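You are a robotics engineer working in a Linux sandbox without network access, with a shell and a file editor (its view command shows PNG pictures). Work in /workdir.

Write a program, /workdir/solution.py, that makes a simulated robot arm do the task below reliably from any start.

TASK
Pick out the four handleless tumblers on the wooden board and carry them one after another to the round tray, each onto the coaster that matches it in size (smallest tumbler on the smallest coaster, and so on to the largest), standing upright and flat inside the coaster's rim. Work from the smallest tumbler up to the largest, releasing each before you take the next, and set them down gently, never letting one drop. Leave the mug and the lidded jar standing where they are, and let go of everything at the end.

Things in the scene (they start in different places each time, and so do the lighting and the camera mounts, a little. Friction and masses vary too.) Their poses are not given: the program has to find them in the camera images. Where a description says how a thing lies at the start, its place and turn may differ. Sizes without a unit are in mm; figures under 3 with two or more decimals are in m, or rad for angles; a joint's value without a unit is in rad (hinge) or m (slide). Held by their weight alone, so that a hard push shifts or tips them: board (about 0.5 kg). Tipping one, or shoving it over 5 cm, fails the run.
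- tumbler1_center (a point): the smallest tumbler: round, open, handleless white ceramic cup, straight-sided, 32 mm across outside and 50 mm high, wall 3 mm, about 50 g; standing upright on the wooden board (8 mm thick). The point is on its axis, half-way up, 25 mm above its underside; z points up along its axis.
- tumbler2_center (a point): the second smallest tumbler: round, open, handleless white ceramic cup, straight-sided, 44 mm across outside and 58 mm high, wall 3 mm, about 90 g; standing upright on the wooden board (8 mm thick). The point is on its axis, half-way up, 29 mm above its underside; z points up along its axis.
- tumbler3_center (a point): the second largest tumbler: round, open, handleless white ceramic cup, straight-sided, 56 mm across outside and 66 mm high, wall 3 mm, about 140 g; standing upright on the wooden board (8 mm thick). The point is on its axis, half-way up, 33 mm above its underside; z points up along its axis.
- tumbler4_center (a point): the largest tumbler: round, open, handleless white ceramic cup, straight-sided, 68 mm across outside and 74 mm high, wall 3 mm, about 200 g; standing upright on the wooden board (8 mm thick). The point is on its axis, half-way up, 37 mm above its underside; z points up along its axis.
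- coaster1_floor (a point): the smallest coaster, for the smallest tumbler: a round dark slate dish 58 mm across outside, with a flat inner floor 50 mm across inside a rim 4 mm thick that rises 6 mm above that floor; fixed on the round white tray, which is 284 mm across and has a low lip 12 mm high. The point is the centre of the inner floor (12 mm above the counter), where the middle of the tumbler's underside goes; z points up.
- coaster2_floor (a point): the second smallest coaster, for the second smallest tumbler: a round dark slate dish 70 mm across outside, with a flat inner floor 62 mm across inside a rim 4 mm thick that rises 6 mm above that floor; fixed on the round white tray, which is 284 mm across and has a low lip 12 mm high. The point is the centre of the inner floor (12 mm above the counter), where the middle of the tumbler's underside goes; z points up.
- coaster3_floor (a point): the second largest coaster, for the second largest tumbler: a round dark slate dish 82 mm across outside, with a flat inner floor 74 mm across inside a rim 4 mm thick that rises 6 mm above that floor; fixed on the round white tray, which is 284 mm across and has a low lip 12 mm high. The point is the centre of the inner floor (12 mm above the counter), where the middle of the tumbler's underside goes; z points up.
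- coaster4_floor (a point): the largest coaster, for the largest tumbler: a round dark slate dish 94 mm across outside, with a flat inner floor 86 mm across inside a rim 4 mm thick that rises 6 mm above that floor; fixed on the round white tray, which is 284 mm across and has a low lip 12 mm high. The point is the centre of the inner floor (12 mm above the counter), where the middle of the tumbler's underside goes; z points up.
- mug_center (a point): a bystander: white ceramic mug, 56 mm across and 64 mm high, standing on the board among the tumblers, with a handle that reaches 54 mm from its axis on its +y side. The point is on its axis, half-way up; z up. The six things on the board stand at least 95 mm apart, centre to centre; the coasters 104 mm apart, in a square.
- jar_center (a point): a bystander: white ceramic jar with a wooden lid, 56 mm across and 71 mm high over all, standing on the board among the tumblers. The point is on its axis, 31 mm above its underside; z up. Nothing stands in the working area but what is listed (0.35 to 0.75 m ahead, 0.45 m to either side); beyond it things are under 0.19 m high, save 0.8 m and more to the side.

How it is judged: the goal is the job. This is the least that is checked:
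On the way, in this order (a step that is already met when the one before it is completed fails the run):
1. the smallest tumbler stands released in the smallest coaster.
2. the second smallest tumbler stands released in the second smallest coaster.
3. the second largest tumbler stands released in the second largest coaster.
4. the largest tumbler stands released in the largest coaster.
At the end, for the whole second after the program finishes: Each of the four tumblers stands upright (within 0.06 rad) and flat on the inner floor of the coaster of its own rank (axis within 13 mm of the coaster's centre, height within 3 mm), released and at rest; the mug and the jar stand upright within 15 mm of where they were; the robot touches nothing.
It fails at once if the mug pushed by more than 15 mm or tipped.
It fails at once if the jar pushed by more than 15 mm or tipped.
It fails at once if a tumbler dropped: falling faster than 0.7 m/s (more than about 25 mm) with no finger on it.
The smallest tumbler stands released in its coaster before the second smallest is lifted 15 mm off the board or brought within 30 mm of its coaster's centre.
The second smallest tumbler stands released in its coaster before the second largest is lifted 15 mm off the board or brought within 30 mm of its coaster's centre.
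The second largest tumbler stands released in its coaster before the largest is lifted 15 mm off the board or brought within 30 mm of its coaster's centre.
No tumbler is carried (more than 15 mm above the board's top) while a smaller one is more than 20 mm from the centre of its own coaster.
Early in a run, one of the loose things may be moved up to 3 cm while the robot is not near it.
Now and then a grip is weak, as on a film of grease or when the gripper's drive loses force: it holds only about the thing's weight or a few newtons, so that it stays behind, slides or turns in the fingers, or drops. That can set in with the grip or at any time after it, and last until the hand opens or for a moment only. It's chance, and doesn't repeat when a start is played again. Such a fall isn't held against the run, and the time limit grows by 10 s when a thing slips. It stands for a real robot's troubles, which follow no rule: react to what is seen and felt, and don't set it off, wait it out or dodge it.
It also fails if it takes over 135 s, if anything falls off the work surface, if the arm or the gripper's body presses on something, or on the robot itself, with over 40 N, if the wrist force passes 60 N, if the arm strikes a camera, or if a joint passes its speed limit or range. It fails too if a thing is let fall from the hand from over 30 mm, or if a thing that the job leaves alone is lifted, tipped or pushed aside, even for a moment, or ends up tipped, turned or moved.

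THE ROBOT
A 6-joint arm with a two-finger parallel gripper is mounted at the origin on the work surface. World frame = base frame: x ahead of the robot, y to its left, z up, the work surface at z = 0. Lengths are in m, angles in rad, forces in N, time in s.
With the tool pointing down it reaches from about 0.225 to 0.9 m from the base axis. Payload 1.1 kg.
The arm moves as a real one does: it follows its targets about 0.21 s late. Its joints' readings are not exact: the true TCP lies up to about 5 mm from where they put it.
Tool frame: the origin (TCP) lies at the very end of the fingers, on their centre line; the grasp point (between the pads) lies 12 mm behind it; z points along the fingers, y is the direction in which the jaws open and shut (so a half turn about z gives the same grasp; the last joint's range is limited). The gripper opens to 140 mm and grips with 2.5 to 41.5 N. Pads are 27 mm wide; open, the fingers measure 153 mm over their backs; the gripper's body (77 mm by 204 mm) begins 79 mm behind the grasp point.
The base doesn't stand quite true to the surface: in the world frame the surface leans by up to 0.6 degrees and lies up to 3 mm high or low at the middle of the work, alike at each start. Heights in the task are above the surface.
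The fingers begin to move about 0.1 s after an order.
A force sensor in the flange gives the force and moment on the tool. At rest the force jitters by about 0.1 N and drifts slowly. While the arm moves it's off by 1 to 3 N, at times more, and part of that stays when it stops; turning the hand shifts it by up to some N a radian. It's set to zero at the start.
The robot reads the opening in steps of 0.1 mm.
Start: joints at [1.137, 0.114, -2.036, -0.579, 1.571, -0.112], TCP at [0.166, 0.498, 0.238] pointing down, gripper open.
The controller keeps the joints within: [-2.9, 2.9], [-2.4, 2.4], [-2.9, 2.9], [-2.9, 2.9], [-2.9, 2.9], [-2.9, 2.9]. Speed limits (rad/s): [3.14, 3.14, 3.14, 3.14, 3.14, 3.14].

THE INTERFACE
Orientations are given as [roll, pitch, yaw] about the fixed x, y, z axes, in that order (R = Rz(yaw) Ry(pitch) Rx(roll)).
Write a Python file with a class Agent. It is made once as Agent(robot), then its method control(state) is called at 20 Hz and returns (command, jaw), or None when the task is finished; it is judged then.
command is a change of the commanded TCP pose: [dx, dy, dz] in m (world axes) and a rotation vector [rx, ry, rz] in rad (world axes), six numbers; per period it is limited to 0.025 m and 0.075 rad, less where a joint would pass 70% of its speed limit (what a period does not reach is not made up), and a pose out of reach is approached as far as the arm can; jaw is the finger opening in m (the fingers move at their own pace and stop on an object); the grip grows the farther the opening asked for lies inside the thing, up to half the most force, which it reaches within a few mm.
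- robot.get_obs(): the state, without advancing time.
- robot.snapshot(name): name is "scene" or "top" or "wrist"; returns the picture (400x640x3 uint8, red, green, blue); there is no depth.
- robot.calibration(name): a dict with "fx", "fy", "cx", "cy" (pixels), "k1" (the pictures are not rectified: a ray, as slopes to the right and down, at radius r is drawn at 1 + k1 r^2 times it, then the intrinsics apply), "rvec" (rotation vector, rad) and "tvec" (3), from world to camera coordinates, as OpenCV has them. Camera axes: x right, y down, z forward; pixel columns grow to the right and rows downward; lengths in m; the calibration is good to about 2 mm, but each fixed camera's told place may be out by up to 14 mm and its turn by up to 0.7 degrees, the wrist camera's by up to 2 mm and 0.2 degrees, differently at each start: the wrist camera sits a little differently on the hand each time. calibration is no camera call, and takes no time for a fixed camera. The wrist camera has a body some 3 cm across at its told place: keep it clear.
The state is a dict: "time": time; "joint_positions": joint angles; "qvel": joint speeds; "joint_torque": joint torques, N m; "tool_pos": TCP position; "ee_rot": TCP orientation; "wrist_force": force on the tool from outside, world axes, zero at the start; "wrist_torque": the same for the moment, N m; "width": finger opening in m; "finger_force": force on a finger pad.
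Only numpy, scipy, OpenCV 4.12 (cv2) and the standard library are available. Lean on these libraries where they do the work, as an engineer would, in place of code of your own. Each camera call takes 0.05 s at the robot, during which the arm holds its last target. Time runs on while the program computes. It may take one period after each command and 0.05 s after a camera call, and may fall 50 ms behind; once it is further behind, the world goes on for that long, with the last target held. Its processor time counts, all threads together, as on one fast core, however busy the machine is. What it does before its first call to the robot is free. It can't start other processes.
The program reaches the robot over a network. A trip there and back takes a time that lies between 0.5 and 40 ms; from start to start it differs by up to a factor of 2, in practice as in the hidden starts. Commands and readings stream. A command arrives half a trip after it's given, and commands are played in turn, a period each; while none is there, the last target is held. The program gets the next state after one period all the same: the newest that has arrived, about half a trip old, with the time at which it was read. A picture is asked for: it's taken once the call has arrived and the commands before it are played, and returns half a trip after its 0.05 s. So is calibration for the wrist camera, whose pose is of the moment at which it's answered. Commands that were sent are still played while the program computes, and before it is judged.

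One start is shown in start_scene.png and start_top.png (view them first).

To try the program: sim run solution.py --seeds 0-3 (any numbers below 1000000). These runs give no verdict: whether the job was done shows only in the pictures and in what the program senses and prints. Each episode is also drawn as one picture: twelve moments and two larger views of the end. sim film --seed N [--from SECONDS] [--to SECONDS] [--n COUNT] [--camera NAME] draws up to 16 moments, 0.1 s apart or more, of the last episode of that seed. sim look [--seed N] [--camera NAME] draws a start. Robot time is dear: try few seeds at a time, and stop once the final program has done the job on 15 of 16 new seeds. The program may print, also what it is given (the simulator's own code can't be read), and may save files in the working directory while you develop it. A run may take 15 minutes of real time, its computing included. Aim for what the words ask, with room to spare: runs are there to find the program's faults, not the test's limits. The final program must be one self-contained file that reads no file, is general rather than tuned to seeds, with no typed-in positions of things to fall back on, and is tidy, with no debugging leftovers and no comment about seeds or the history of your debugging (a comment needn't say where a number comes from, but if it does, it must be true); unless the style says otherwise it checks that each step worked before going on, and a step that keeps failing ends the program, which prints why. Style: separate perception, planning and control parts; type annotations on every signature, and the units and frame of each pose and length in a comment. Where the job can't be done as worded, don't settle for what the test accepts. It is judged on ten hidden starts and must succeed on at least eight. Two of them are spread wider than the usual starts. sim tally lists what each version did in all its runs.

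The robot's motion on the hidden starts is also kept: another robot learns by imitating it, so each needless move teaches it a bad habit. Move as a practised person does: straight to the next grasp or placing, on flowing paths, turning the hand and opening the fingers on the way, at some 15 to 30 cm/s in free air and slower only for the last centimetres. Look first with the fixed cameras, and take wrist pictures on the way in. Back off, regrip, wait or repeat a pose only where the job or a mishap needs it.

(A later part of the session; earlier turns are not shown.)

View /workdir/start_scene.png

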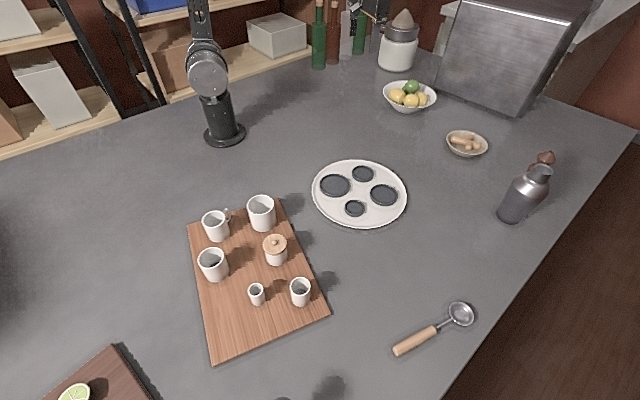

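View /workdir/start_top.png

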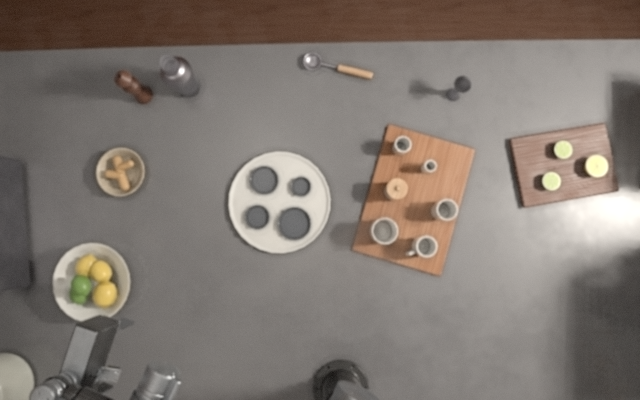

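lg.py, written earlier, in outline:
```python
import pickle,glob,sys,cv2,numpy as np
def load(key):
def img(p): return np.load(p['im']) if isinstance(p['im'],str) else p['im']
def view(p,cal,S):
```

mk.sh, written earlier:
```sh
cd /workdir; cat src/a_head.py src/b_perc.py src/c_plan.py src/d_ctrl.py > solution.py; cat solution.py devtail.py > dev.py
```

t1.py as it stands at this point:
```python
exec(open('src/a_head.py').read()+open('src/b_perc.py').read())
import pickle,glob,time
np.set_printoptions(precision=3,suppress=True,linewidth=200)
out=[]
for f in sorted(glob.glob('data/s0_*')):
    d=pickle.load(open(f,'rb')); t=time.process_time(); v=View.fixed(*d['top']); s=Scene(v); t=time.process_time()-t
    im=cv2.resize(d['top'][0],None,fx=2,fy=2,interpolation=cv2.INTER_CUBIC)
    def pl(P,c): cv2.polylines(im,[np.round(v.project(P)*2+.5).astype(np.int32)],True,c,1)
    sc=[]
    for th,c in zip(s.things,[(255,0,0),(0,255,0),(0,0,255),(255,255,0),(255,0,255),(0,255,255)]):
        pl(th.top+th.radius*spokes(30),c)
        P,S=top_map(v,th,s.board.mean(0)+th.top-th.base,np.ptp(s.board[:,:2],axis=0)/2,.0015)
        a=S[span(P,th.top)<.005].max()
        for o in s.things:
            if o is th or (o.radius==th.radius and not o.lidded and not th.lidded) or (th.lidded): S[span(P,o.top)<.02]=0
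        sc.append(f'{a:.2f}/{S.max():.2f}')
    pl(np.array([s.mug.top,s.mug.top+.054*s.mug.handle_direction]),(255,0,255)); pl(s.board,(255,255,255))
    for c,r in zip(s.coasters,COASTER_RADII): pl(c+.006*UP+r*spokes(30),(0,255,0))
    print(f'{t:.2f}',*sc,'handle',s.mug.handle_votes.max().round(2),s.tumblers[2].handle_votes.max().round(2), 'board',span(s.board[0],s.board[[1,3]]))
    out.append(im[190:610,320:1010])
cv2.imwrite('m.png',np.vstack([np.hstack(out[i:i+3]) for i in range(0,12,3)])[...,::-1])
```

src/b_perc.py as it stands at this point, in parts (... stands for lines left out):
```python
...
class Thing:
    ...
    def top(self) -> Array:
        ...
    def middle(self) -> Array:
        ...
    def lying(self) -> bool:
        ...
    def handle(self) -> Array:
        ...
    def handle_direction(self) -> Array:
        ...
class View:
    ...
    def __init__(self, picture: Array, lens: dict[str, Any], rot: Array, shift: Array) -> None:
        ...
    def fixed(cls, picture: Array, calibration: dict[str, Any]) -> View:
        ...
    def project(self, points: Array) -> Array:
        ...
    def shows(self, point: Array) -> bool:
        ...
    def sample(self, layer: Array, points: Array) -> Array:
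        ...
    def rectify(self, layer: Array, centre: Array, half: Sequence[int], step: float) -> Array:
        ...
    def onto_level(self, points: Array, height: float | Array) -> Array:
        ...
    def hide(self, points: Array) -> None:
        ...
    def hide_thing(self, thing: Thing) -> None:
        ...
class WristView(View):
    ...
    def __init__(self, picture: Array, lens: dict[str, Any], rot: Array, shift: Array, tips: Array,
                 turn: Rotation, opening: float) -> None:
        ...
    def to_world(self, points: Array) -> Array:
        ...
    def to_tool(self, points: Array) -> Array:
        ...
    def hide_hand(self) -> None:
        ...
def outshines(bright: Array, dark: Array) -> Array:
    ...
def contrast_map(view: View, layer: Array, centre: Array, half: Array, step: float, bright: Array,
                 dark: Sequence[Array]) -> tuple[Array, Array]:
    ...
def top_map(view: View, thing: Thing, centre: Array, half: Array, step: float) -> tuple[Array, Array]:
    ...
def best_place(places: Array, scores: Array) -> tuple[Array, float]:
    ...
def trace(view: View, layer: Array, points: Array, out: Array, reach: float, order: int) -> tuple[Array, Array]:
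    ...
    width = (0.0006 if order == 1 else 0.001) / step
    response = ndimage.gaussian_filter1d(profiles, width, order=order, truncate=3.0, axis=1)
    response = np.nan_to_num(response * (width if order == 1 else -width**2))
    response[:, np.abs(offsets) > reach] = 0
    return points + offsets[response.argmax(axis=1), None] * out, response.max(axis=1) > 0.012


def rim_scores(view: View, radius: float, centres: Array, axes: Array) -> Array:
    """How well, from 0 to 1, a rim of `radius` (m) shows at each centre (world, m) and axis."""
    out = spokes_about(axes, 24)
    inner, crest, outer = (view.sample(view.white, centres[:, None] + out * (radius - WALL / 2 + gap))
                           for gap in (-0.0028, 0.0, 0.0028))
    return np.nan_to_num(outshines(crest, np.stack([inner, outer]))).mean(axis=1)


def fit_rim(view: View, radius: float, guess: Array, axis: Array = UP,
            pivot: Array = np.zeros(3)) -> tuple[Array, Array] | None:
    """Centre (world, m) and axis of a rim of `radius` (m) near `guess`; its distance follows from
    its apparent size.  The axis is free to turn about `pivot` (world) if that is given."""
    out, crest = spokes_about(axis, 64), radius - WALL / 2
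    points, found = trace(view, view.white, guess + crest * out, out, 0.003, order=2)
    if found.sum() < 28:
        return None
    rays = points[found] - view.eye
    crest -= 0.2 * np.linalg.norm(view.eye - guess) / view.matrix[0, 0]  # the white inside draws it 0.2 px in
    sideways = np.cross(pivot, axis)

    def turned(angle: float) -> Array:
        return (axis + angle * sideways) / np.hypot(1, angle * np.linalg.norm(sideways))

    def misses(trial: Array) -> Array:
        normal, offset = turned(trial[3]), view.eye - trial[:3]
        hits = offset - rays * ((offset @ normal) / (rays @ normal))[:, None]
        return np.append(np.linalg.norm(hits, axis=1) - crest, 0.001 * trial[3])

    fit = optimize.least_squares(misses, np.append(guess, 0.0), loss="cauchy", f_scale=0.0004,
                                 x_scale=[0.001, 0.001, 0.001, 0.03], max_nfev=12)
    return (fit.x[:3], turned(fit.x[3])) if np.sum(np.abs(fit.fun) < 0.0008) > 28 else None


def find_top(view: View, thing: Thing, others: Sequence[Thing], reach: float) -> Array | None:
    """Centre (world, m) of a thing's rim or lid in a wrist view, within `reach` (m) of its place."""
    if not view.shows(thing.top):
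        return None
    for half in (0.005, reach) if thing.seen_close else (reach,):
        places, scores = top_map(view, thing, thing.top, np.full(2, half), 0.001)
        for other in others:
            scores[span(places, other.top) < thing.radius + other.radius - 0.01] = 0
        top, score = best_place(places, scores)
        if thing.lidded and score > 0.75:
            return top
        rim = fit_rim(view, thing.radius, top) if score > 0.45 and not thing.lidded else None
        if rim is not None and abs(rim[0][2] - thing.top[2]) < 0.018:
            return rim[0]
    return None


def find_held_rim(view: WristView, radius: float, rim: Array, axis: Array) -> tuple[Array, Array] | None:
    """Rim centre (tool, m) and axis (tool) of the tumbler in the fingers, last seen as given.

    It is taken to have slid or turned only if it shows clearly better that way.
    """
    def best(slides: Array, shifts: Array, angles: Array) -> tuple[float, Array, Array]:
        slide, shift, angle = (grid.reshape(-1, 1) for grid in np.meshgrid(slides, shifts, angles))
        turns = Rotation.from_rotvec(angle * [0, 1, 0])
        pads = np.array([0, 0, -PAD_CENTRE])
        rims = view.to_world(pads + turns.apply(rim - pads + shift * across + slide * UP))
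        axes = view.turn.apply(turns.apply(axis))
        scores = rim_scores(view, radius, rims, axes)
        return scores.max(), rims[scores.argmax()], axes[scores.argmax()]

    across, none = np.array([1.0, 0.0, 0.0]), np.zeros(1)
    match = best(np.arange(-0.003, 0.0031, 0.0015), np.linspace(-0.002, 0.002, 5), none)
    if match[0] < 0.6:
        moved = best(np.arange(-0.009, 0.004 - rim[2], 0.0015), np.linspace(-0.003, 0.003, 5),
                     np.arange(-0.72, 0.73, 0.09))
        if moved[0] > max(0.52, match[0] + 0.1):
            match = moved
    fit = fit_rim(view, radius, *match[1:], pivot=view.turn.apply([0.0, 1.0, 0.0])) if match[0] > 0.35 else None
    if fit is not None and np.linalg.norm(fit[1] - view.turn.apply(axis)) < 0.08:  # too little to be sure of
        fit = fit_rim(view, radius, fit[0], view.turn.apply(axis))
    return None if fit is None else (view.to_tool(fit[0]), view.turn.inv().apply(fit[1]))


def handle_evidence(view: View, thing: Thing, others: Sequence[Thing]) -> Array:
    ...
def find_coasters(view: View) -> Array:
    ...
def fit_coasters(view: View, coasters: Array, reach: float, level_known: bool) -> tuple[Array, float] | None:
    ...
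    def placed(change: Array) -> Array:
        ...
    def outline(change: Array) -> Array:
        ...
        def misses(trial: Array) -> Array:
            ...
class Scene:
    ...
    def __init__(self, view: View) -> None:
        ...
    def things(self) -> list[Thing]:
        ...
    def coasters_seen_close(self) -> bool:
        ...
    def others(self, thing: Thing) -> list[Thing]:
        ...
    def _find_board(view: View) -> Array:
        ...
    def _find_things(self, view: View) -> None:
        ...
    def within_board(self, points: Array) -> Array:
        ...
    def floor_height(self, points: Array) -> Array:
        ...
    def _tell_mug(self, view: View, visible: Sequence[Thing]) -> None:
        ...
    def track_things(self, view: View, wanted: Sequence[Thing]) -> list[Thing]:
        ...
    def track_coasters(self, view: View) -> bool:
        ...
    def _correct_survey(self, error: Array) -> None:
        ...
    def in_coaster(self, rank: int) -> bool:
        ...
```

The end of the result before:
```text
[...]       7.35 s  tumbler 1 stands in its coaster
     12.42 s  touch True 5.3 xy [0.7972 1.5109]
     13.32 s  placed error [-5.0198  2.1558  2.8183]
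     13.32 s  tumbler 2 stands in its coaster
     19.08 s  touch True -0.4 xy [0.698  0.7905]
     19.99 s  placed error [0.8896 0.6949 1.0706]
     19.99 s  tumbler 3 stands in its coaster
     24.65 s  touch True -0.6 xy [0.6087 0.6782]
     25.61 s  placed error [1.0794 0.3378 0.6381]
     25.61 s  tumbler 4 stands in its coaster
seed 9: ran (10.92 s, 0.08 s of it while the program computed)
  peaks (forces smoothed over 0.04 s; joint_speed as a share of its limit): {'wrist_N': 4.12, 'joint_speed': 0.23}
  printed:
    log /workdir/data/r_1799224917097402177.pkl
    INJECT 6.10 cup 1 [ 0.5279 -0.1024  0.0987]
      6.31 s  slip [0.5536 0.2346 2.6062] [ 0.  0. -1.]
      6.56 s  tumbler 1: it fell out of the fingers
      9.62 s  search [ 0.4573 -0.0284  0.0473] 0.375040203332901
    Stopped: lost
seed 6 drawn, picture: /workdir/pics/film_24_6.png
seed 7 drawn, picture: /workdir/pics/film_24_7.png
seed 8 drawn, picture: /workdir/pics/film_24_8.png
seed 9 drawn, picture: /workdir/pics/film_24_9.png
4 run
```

```bash
cd /workdir; python3 lg.py 4929546 11.6 13.4; cp m.png m1.png; python3 lg.py 1110514 16.4 17.2;python3 lg.py 4929546 18.5 20.1 | tail -22; cat > t7.py <<'E'
from lg import *
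I=[]
for key in sys.argv[1:]:
    rows,pics,cal,S=load(key)
    for i,p in enumerate(pics):
        if p['n']=='scene': I+=[img(pics[i-1]),img(p),img(pics[i+1])]
sheet(I,3)
E
python3 t7.py 1110514 8492632 7402177
```

View /workdir/m1.png

View /workdir/m.png

```text
11.62 [ 0.4508 -0.2598  0.0596 -0.1124 -0.0904] [ 0.4719 -0.1953  0.0601] 0.032 0.0419 20.8 [-1.2  9.8 -0.3] 0.002
11.67 [ 0.4452 -0.2766  0.0596 -0.1124 -0.0904] [ 0.4676 -0.2077  0.0601] 0.032 0.0419 20.8 [-0.8  9.2 -0.8] 0.001
11.72 [ 0.441  -0.2888  0.0584 -0.1124 -0.0904] [ 0.4635 -0.2205  0.0602] 0.032 0.0419 20.8 [-2.1  9.2 -0.2] 0.043
11.82 [ 0.4391 -0.2937  0.0551 -0.1124 -0.0904] [ 0.4553 -0.2465  0.0605] 0.032 0.0419 20.8 [-2.3  7.1  0.3] 0.000
11.87 [ 0.438  -0.2965  0.0495 -0.1124 -0.0904] [ 0.4515 -0.2575  0.0605] 0.032 0.0419 20.8 [-1.9  8.5  0.1] 0.001
11.92 [ 0.4375 -0.2979  0.0399 -0.1124 -0.0904] [ 0.448  -0.2675  0.06  ] 0.032 0.0419 20.8 [-2.1  8.1  0. ] 0.000
11.97 [ 0.4374 -0.2979  0.034  -0.1124 -0.0904] [ 0.4448 -0.276   0.0586] 0.032 0.0419 20.8 [-1.4  8.6  0.3] 0.042
12.07 [ 0.4374 -0.2979  0.0328 -0.1124 -0.0904] [ 0.4409 -0.288   0.0521] 0.032 0.0419 20.8 [-1.7  7.4 -0.5] 0.000
12.12 [ 0.4374 -0.2979  0.0323 -0.1124 -0.0904] [ 0.4394 -0.2911  0.0475] 0.032 0.0419 20.8 [-2.2  9.   0.3] 0.000
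12.17 [ 0.4374 -0.2979  0.0315 -0.1124 -0.0904] [ 0.4384 -0.293   0.043 ] 0.032 0.0419 20.8 [-2.6  8.6  0.1] 0.000
12.22 [ 0.4374 -0.2979  0.0308 -0.1124 -0.0904] [ 0.4379 -0.2941  0.0393] 0.032 0.0419 20.8 [-2.   9.1 -0.5] 0.001
12.27 [ 0.4374 -0.2979  0.03   -0.1124 -0.0904] [ 0.4376 -0.2948  0.0366] 0.032 0.0419 20.8 [-1.9  8.4  0. ] 0.001
12.32 [ 0.4374 -0.2979  0.0293 -0.1124 -0.0904] [ 0.4376 -0.2954  0.0349] 0.032 0.0419 20.8 [-2.1  8.9  0. ] 0.000
12.37 [ 0.4374 -0.2979  0.0285 -0.1124 -0.0904] [ 0.4378 -0.2958  0.0337] 0.032 0.0419 20.8 [-2.   8.3  0.6] 0.000
12.42 [ 0.4374 -0.2979  0.0316 -0.1124 -0.0904] [ 0.4382 -0.2964  0.0331] 0.064 0.0419 20.7 [-3.1  8.8  6.8] 0.000
12.47 [ 0.4374 -0.2979  0.0316 -0.1124 -0.0904] [ 0.439  -0.2972  0.0331] 0.064 0.0419 20.7 [-3.1  9.7  8.2] 0.000
12.52 [ 0.4374 -0.2979  0.0316 -0.1124 -0.0904] [ 0.4394 -0.2976  0.033 ] 0.064 0.0419 20.7 [-3.4  9.4  8.2] 0.000
12.57 [ 0.4374 -0.2979  0.0319 -0.1124 -0.0904] [ 0.4391 -0.2975  0.0327] 0.064 0.0467 0.0 [-1.9  8.6  0.6] 0.000
12.62 [ 0.4374 -0.2979  0.0334 -0.1124 -0.0904] [ 0.439  -0.2976  0.0326] 0.064 0.0554 0.0 [-1.9  8.6  0.5] 0.000
12.67 [ 0.4374 -0.2979  0.0369 -0.1124 -0.0904] [ 0.4388 -0.2975  0.0325] 0.064 0.0611 0.0 [-2.   8.5  0.7] 0.001
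12.72 [ 0.4374 -0.2979  0.0468 -0.1124 -0.0904] [ 0.4385 -0.2974  0.0324] 0.064 0.0629 0.0 [-1.6  8.5  0.5] 0.000
12.77 [ 0.4374 -0.2979  0.0614 -0.1124 -0.0904] [ 0.4381 -0.2972  0.0326] 0.064 0.0636 0.0 [-1.6  8.6  0.2] 0.007
12.87 [ 0.4374 -0.2979  0.0724 -0.1124 -0.0904] [ 0.4371 -0.2965  0.0369] 0.064 0.0639 0.0 [-1.6  7.9 -0.3] 0.000
12.92 [ 0.4374 -0.2979  0.0829 -0.1124 -0.0904] [ 0.4368 -0.2963  0.041 ] 0.064 0.0639 0.0 [-1.5  9.3 -1.5] 0.000
12.97 [ 0.4374 -0.2979  0.0955 -0.1124 -0.0904] [ 0.4366 -0.2962  0.047 ] 0.064 0.0639 0.0 [-1.5  8.  -1. ] 0.000
13.02 [ 0.4374 -0.2979  0.1028 -0.1124 -0.0904] [ 0.4368 -0.2964  0.055 ] 0.064 0.0639 0.0 [-1.3  7.5 -1.2] 0.008
13.12 [ 0.4374 -0.2979  0.1049 -0.1124 -0.0904] [ 0.4376 -0.2971  0.0741] 0.064 0.0639 0.0 [-1.1  8.9  0.4] 0.000
13.17 [ 0.4374 -0.2979  0.1054 -0.1124 -0.0904] [ 0.4382 -0.2975  0.0828] 0.064 0.0639 0.0 [-1.2  8.7  0.1] 0.000
13.22 [ 0.4374 -0.2979  0.1054 -0.1124 -0.0904] [ 0.4383 -0.2976  0.0901] 0.064 0.0639 0.0 [-2.3  8.5 -0.2] 0.000
13.27 [ 0.4375 -0.2973  0.1054 -0.1124 -0.0903] [ 0.4384 -0.2976  0.0958] 0.064 0.0639 0.0 [-1.5  8.6  0.4] 0.017
13.37 [ 0.4375 -0.2952  0.1054 -0.1124 -0.0899] [ 0.4382 -0.2975  0.1022] 0.064 0.0639 0.0 [-2.1  8.1  0.8] 0.000
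16.42 [ 0.6037 -0.0666  0.0479  0.3065  0.    ] [ 0.5981 -0.0366  0.0591] 0.032 0.0419 20.8 [ 3.7 -3.5 -0.9] 0.000
16.47 [ 0.6037 -0.0668  0.0381  0.3065  0.    ] [ 0.6    -0.045   0.0587] 0.032 0.0419 20.8 [ 3.4 -3.5 -0.7] 0.000
16.52 [ 0.6036 -0.0667  0.0319  0.3065  0.    ] [ 0.6015 -0.0518  0.0574] 0.032 0.0419 20.8 [ 3.2 -4.   0.6] 0.039
16.62 [ 0.6035 -0.0666  0.0305  0.3065  0.    ] [ 0.6031 -0.0601  0.0504] 0.032 0.0419 20.8 [ 3.2 -4.8 -0.7] 0.000
16.67 [ 0.6034 -0.0664  0.0299  0.3065  0.    ] [ 0.603  -0.0621  0.0456] 0.032 0.0419 20.8 [ 3.4 -4.  -0.2] 0.001
16.72 [ 0.6033 -0.0664  0.0291  0.3065  0.    ] [ 0.6029 -0.0633  0.041 ] 0.032 0.0419 20.8 [ 3.3 -4.5 -0.3] 0.000
16.77 [ 0.6033 -0.0664  0.0284  0.3065  0.    ] [ 0.6029 -0.064   0.0372] 0.032 0.0419 20.8 [ 2.9 -4.2 -1.5] 0.000
16.82 [ 0.6033 -0.0664  0.0276  0.3065  0.    ] [ 0.603  -0.0644  0.0344] 0.032 0.0419 20.8 [ 2.7 -3.6 -1.1] 0.000
16.87 [ 0.6033 -0.0664  0.0269  0.3065  0.    ] [ 0.6032 -0.0646  0.0326] 0.032 0.0419 20.8 [ 2.5 -3.4 -0.2] 0.000
16.92 [ 0.6033 -0.0664  0.0261  0.3065  0.    ] [ 0.6035 -0.0648  0.0314] 0.032 0.0419 20.8 [ 2.8 -3.4 -0.2] 0.000
16.97 [ 0.6033 -0.0664  0.0291  0.3065  0.    ] [ 0.6037 -0.065   0.0306] 0.064 0.0419 20.7 [ 0.1 -3.2  5.5] 0.001
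17.02 [ 0.6033 -0.0664  0.0291  0.3065  0.    ] [ 0.6046 -0.0652  0.0306] 0.064 0.0419 20.7 [ 1.7 -3.7  5.3] 0.001
17.07 [ 0.6033 -0.0664  0.0291  0.3065  0.    ] [ 0.6051 -0.0653  0.0306] 0.064 0.0419 20.7 [ 1.9 -3.1  6.4] 0.000
17.12 [ 0.6033 -0.0664  0.0293  0.3065  0.    ] [ 0.6048 -0.0653  0.0303] 0.064 0.0467 0.0 [ 3.  -3.5  0.3] 0.000
17.17 [ 0.6033 -0.0664  0.0308  0.3065  0.    ] [ 0.6047 -0.0654  0.0302] 0.064 0.0554 0.0 [ 2.6 -3.2  0. ] 0.001
18.88 [ 0.52   -0.1763  0.0325 -0.1124 -0.    ] [ 0.5207 -0.1751  0.0374] 0.044 0.0550 20.7 [-2.3  8.8 -1.5] 0.000
18.93 [ 0.52   -0.1763  0.0318 -0.1124 -0.    ] [ 0.5207 -0.1752  0.0367] 0.044 0.0550 20.7 [-2.5  8.6 -1.4] 0.000
18.98 [ 0.52   -0.1763  0.031  -0.1124 -0.    ] [ 0.5206 -0.1753  0.0359] 0.044 0.0550 20.7 [-2.5  8.7 -1. ] 0.000
19.03 [ 0.52   -0.1763  0.0303 -0.1124 -0.    ] [ 0.5206 -0.1754  0.0351] 0.044 0.0550 20.7 [-2.4  8.  -1.2] 0.001
19.08 [ 0.52   -0.1763  0.033  -0.1124 -0.    ] [ 0.5207 -0.1755  0.0345] 0.076 0.0550 20.7 [-4.   9.1  3.8] 0.001
19.13 [ 0.52   -0.1763  0.033  -0.1124 -0.    ] [ 0.5214 -0.1757  0.0344] 0.076 0.0550 20.7 [-4.1  8.8  7.9] 0.000
19.18 [ 0.52   -0.1763  0.033  -0.1124 -0.    ] [ 0.5217 -0.1758  0.0344] 0.076 0.0550 20.7 [-4.6  9.1  8.9] 0.000
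19.23 [ 0.52   -0.1763  0.0332 -0.1124 -0.    ] [ 0.5213 -0.1757  0.034 ] 0.076 0.0598 0.0 [-2.5  9.  -0.2] 0.000
19.28 [ 0.52   -0.1763  0.0346 -0.1124 -0.    ] [ 0.5211 -0.1757  0.0338] 0.076 0.0684 0.0 [-2.6  8.7  0. ] 0.000
19.33 [ 0.52   -0.1763  0.0381 -0.1124 -0.    ] [ 0.5209 -0.1756  0.0337] 0.076 0.0733 0.0 [-2.4  8.5 -0.1] 0.000
19.38 [ 0.52   -0.1763  0.0478 -0.1124 -0.    ] [ 0.5206 -0.1755  0.0335] 0.076 0.0750 0.0 [-1.9  8.8  0.4] 0.000
19.43 [ 0.52   -0.1763  0.0624 -0.1124 -0.    ] [ 0.5202 -0.1754  0.0336] 0.076 0.0757 0.0 [-2.4  8.3  0.3] 0.009
19.53 [ 0.52   -0.1763  0.0738 -0.1124 -0.    ] [ 0.5193 -0.175   0.0378] 0.076 0.0760 0.0 [-1.4  8.4 -0.8] 0.000
19.58 [ 0.52   -0.1763  0.0851 -0.1124 -0.    ] [ 0.519  -0.1749  0.0419] 0.076 0.0760 0.0 [-2.4  8.9 -1.6] 0.000
19.63 [ 0.52   -0.1763  0.0993 -0.1124 -0.    ] [ 0.5189 -0.1749  0.0479] 0.076 0.0760 0.0 [-3.4  8.9 -0.5] 0.000
19.68 [ 0.52   -0.1763  0.1085 -0.1124 -0.    ] [ 0.519 -0.175  0.056] 0.076 0.0760 0.0 [-2.7  9.6  0.4] 0.013
19.78 [ 0.52   -0.1763  0.1116 -0.1124 -0.    ] [ 0.52   -0.1754  0.076 ] 0.076 0.0760 0.0 [-3.1  8.6  0.7] 0.000
19.83 [ 0.52   -0.1763  0.1128 -0.1124 -0.    ] [ 0.5206 -0.1757  0.0854] 0.076 0.0760 0.0 [-2.8  8.9  0.5] 0.000
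19.88 [ 0.52   -0.1763  0.1129 -0.1124 -0.    ] [ 0.5208 -0.1758  0.0935] 0.076 0.0760 0.0 [-2.5  8.9  0.8] 0.001
19.93 [ 0.5198 -0.1757  0.1129 -0.1124 -0.    ] [ 0.5209 -0.1758  0.1002] 0.076 0.0760 0.0 [-2.3  8.9 -0.3] 0.022
20.04 [ 0.519  -0.1738  0.1129 -0.1124 -0.    ] [ 0.5208 -0.1758  0.1089] 0.076 0.0760 0.0 [-2.6  8.9  0.2] 0.000
20.09 [ 0.5174 -0.1699  0.1129 -0.1124 -0.    ] [ 0.5205 -0.1757  0.1106] 0.076 0.0760 0.0 [-2.4  8.8  0.7] 0.000
```

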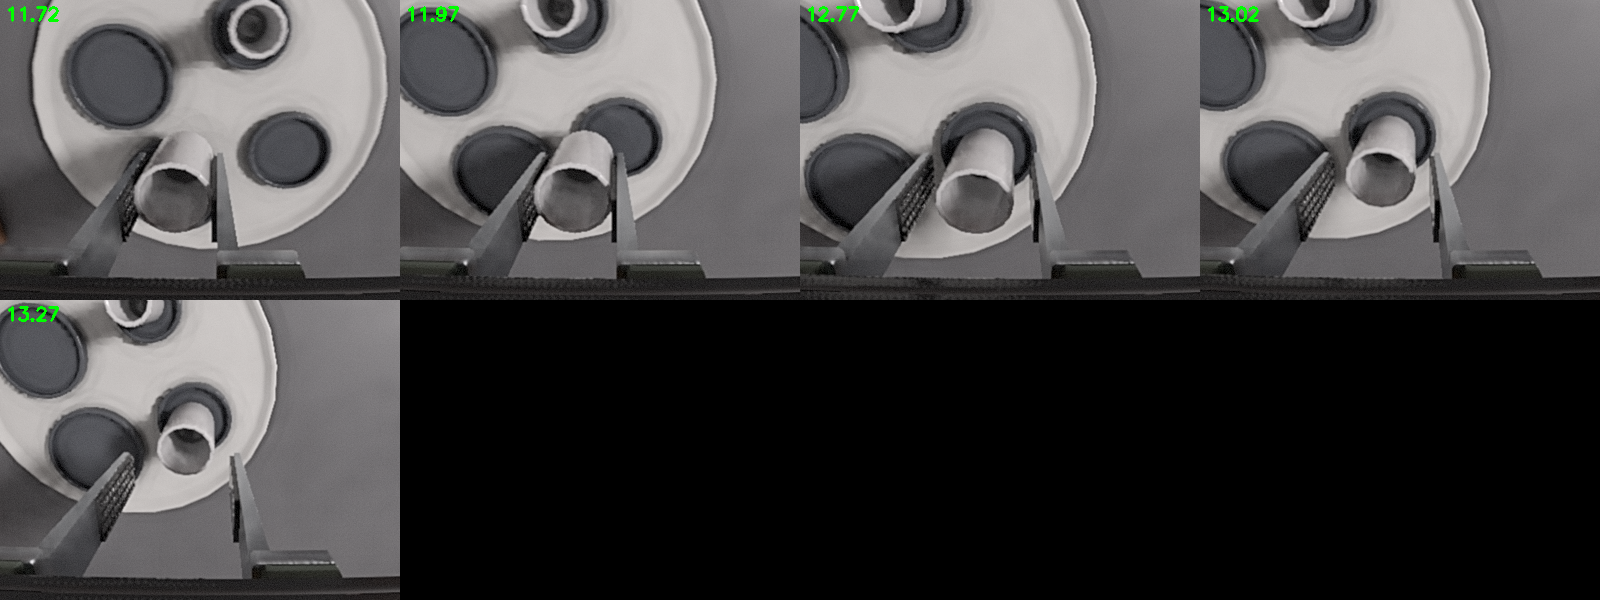

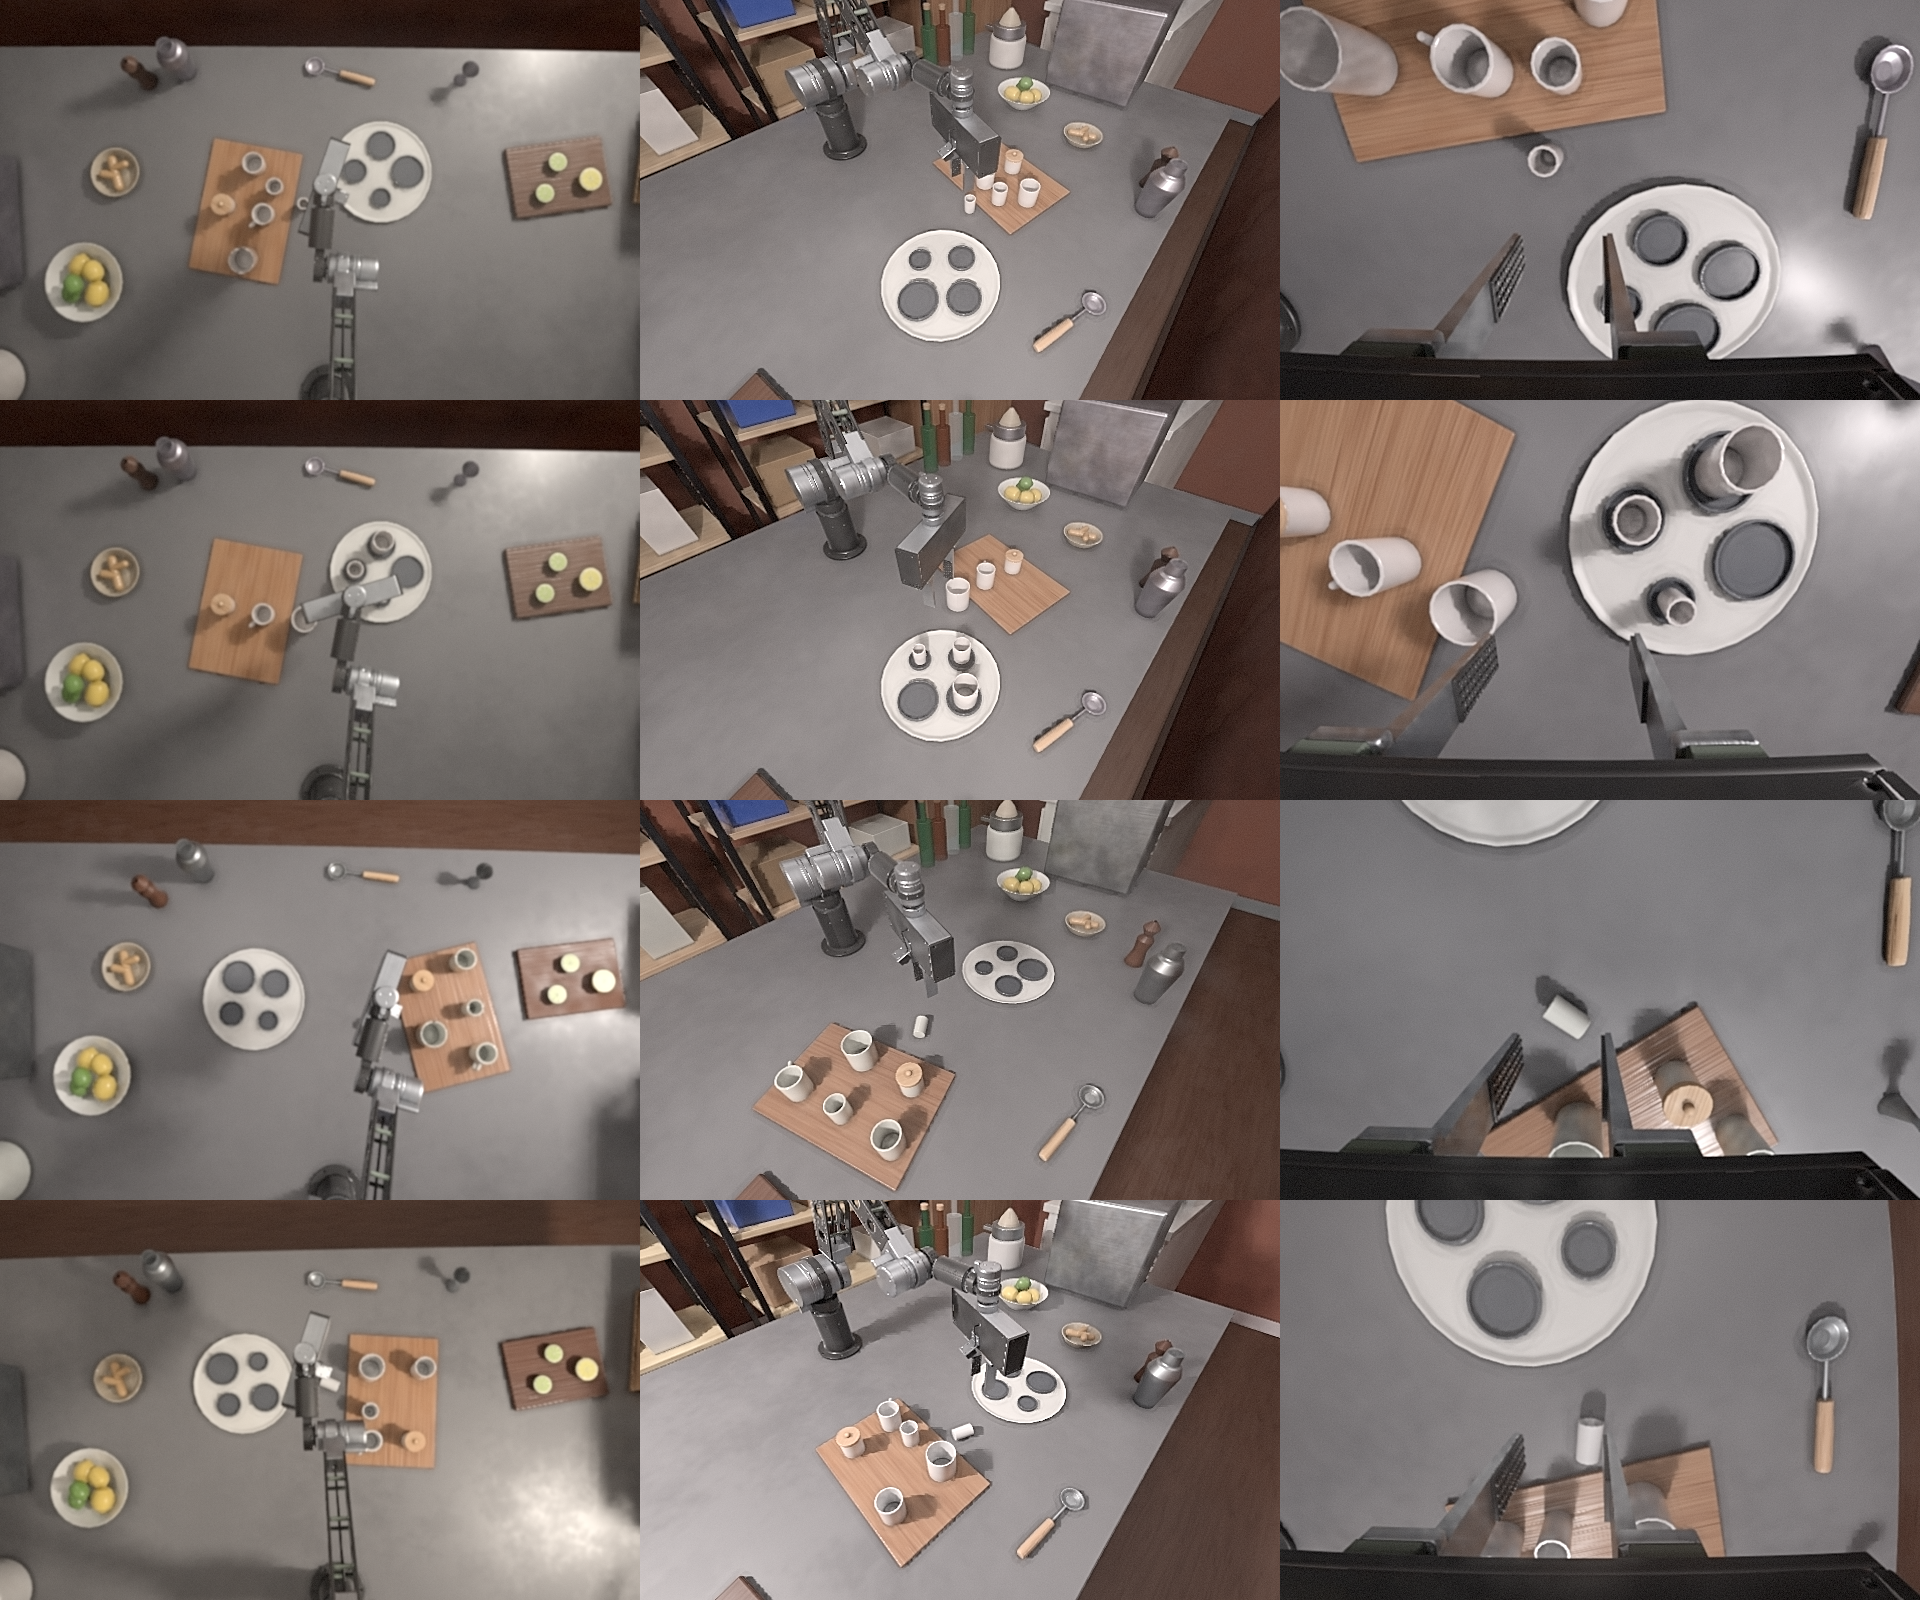

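```bash
cd /workdir; python3 - <<'E'
s=open('src/b_perc.py').read()
i=s.index('def rim_scores'); j=s.index('def find_top')
s=s[:i]+'''def rim_scores(view: View, radius: float, centres: Array, axes: Array) -> Array:
    """How well, from 0 to 1, a rim of `radius` (m) shows at each centre (world, m) and axis.

    A lit stretch of rim is a bright line; a shaded one only an outline against what lies behind.
    """
    out = spokes_about(axes, 24)
    inner, crest, outer = (view.sample(view.white, centres[:, None] + out * (radius - WALL / 2 + gap))
                           for gap in (-0.0028, 0.0, 0.0028))
    line = outshines(crest, np.stack([inner, outer]))
    outline = 0.6 * outshines(outer, crest[None]) * (crest > inner - 0.03)
    return np.nan_to_num(np.maximum(line, outline)).mean(axis=1)


def fit_rim(view: View, radius: float, guess: Array, axis: Array = UP,
            pivot: Array = np.zeros(3)) -> tuple[Array, Array] | None:
    """Centre (world, m) and axis of a rim of `radius` (m) near `guess`.

    If nearly all of it shows, its size also tells its distance, and its shape how far the axis
    has turned about `pivot` (world); otherwise it is taken to lie in the guessed plane.
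    """
    out, crest = spokes_about(axis, 64), radius - WALL / 2
    points, found = trace(view, view.white, guess + crest * out, out, 0.003, order=2)
    if found.sum() < 24:
        return None
    rays = points[found] - view.eye
    crest -= 0.2 * np.linalg.norm(view.eye - guess) / view.matrix[0, 0]  # the white inside draws it 0.2 px in
    sideways = np.cross(pivot, axis)

    def circle(trial: Array) -> tuple[Array, Array]:
        along, across, off, angle = np.append(trial, np.zeros(4 - len(trial)))
        normal = axis + 30 * angle * sideways
        return guess + along * out[0] + across * out[16] + off * axis, normal / np.linalg.norm(normal)

    def misses(trial: Array) -> Array:
        centre, normal = circle(trial)
        hits = view.eye - centre - rays * (((view.eye - centre) @ normal) / (rays @ normal))[:, None]
        return np.append(np.linalg.norm(hits, axis=1) - crest, 0.03 * trial[3:])

    for unknowns, needed in ((4, 48), (2, 24)):
        fit = optimize.least_squares(misses, np.zeros(unknowns), loss="cauchy", f_scale=0.0004,
                                     x_scale=0.001, max_nfev=12)
        if np.sum(np.abs(fit.fun) < 0.0008) >= needed:
            return circle(fit.x)
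    return None


'''+s[j:]
s=s.replace("< 0.08:  # too little","< 0.1:  # too little")
open('src/b_perc.py','w').write(s)
E
sh mk.sh; cat > t8.py <<'E'
from lg import *
import collections
for key in sys.argv[1:]:
    rows,pics,cal,S=load(key); print(key); res=collections.defaultdict(list); ref=None
    for p in pics:
        if p['n']!='wrist' or p['row']>=len(rows): continue
        st,pose,jaw,cpu,rim,th,_,_=rows[p['row']-1]
        if rim is None or st['finger_force']<5: ref=None; continue
        v,tips,turn=view(p,cal,S); k=int(round((st['width']-.031)/.012)); r=TUMBLER_SIZES[k][0]
        e=v.to_world(rim if ref is None else ref)
        if ref is None:
            f=find_held_rim(v,r,rim,-UP); ref=rim if f is None else v.to_tool(v.onto_level(v.to_world(f[0]),e[2])); continue
        sc=rim_scores(v,r,e[None],UP[None])[0]; o=f'{sc:.2f}:'
        for d in (0,.012):
            f=find_held_rim(v,r,ref-UP*d,-UP)
            o+='N/' if f is None else f"{1e3*span(v.onto_level(v.to_world(f[0]),e[2]),e):.1f},{1e3*(f[0][2]-ref[2]):.0f}{'T' if abs(f[1][0])>.01 else ''}/"
        res[k].append(o)
    for k in res: print(' ',k,*res[k])
E
python3 t8.py 1110514 4929546 8492632 7402177
```

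```bash
cd /workdir; cat > lay.py <<'E'


import random as _rnd
_Logged = Agent
class Agent(_Logged):
    def go(s, pose):
        s.motion.begin(Stroke(pose - s.motion.goal)); yield from s.arm.settle()
    def job(s):
        sc = s.scene = Scene(s.arm.fixed_view("top")); arm = s.arm
        for rank in range(4):
            yield from s.pick(rank); th = s.grip.thing; s.salvaging = True
            yield from s.go(s.motion.goal * [1,1,0,1,1] + lift(.16))
            sp = free_spots(sc, th, .09); sp = sp[(np.abs(sp[:,0]-.53)<.1)&(np.abs(sp[:,1])<.35)]
            mode = (rank + OFF) % 2
            spot = sp[_rnd.randrange(len(sp))] if mode and len(sp) else sc.coasters.mean(0) + (.05 if rank<2 else -.05)*heading(1.)
            yaw = _rnd.uniform(-1.2, 1.2); tilt = _rnd.choice([-.8,.8])
            yield from s.go(np.array([*spot[:2], .16, yaw, tilt]))
            yield from s.go(np.array([*spot[:2], .095, yaw, tilt]))
            print(rank, spot, yaw, tilt, arm.state['joint_positions'])
            s.grip = None; arm.jaw = .14; yield from arm.wait(.6)
            th.base = np.array([*spot[:2], 0.])
            yield from s.go(np.array([*spot[:2], .17, yaw, tilt]))
            for off, z in ((-.05, .17), (.12, .13)):
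                yield from s.go(np.array([*(spot + off*heading(yaw))[:2], z, yaw, 0]))
                yield from arm.wrist_view(); print('  pic', round(arm.state['time'],2))
            yield from s.go(np.array([*(spot + .06*heading(yaw))[:2], .13, yaw, -.6]))
            yield from arm.wrist_view(); print('  pic', round(arm.state['time'],2))
            yield from s.go(np.array([*spot[:2], .16, yaw, 0]))
    def mishap(s): return None
OFF = _rnd.randrange(2)
E
python3 - <<'E'
exec(open('/workdir/src/a_head.py').read())
for t in(-.6,.6): print(t,orientation(np.array([0,0,0,0,t])).apply([[0,0,1],[.084,0,-.173]]).round(3))
E
```

```text
1110514
  0 0.69:0.2,-3/0.1,-3/ 0.67:0.1,-2/0.1,-2/ 0.69:0.2,-2/0.2,-2/ 0.69:0.3,1/0.2,-3/ 0.73:0.2,-4/0.3,-2/ 0.70:0.2,2/0.4,3/ 0.74:0.1,-1/0.0,-1/ 0.74:0.0,-1/0.0,-1/ 0.76:0.0,-1/0.0,-1/ 0.64:0.3,-0/0.3,-0/ 0.53:0.8,-5/0.2,3/ 0.45:0.4,1/N/
  1 0.39:0.1,-6/1.7,4/ 0.44:0.0,-6/0.2,-5/ 0.40:1.5,3/0.2,-2T/ 0.41:1.5,3/2.1,6/ 0.44:1.5,3/0.1,-6/ 0.46:0.1,-5/0.2,-5/
  2 0.59:0.3,-4/0.1,-4/ 0.58:1.5,-4/1.5,-4/ 0.57:1.6,-4/1.5,-4/ 0.57:0.5,-4/0.5,-4/ 0.58:0.5,-4/1.5,3/ 0.47:1.2,2/1.2,1/ 0.53:0.3,-4/0.5,-5/ 0.44:2.3,3/0.7,-6/
  3 0.61:1.3,-3/0.6,1/ 0.64:0.9,-0/0.9,-0/ 0.66:0.9,-0/0.9,-0/ 0.62:1.3,-3/1.2,-3/ 0.26:3.6,7/3.6,7/ 0.53:0.9,-1/1.0,-2/ 0.56:0.8,-1/0.9,-2/ 0.53:0.7,-1/0.9,-1/ 0.52:0.5,1/0.8,-1/ 0.48:1.0,-2/0.9,-1/ 0.47:0.4,2/N/ 0.46:1.2,-2/N/
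4929546
  0 0.61:0.2,-5/0.2,-5/ 0.64:0.5,3/0.2,-4/ 0.66:0.1,-3/0.0,-3/ 0.59:1.2,-1T/1.2,-0T/ 0.54:0.5,3/0.5,3/ 0.56:1.0,-2T/1.1,-1T/ 0.50:1.2,-13/1.2,-12/ 0.46:1.1,-10/1.1,-10/
  1 0.47:0.3,3/0.7,4/ 0.48:0.3,3/0.7,4/ 0.52:0.3,3/0.1,1/ 0.47:1.5,-8/1.1,4/ 0.43:0.3,3/1.0,6/ 0.44:1.0,3/1.0,-5/ 0.48:1.1,3/1.1,3/ 0.42:1.1,3/1.1,3/
  2 0.62:0.3,-2/0.0,-1/ 0.65:0.3,-2/0.3,-2/ 0.62:0.0,-0/0.0,-0/ 0.66:0.2,-1/0.1,-1/ 0.63:0.1,-1/0.1,-1/ 0.58:0.8,3/0.4,3/ 0.54:0.4,3/0.8,4/ 0.47:1.1,3/1.2,4/
  3 0.55:1.2,-3/1.2,-3/ 0.56:0.1,-3/0.2,-3/ 0.56:1.2,-3/1.0,-3/ 0.50:1.3,-3/1.3,-3/ 0.48:1.1,-2/1.1,-2/ 0.46:2.1,-5/2.1,-5/
8492632
  0 0.79:0.1,-2/0.1,-2/ 0.78:0.1,-1/0.1,-0/ 0.78:0.2,-0/0.2,-0/ 0.78:0.2,-2/0.2,-1/
7402177
  0 0.99:0.1,-5/0.1,-5/ 0.97:0.1,-5/0.1,-5/ 0.96:0.0,-5/0.0,-5/ 0.98:0.1,-5/0.1,-6/ 0.45:2.3,-3/2.3,-3/
```

```text
-0.6 [[-0.565 -0.    -0.825]
 [ 0.167  0.     0.095]]
0.6 [[ 0.565 -0.    -0.825]
 [-0.028  0.     0.19 ]]
```

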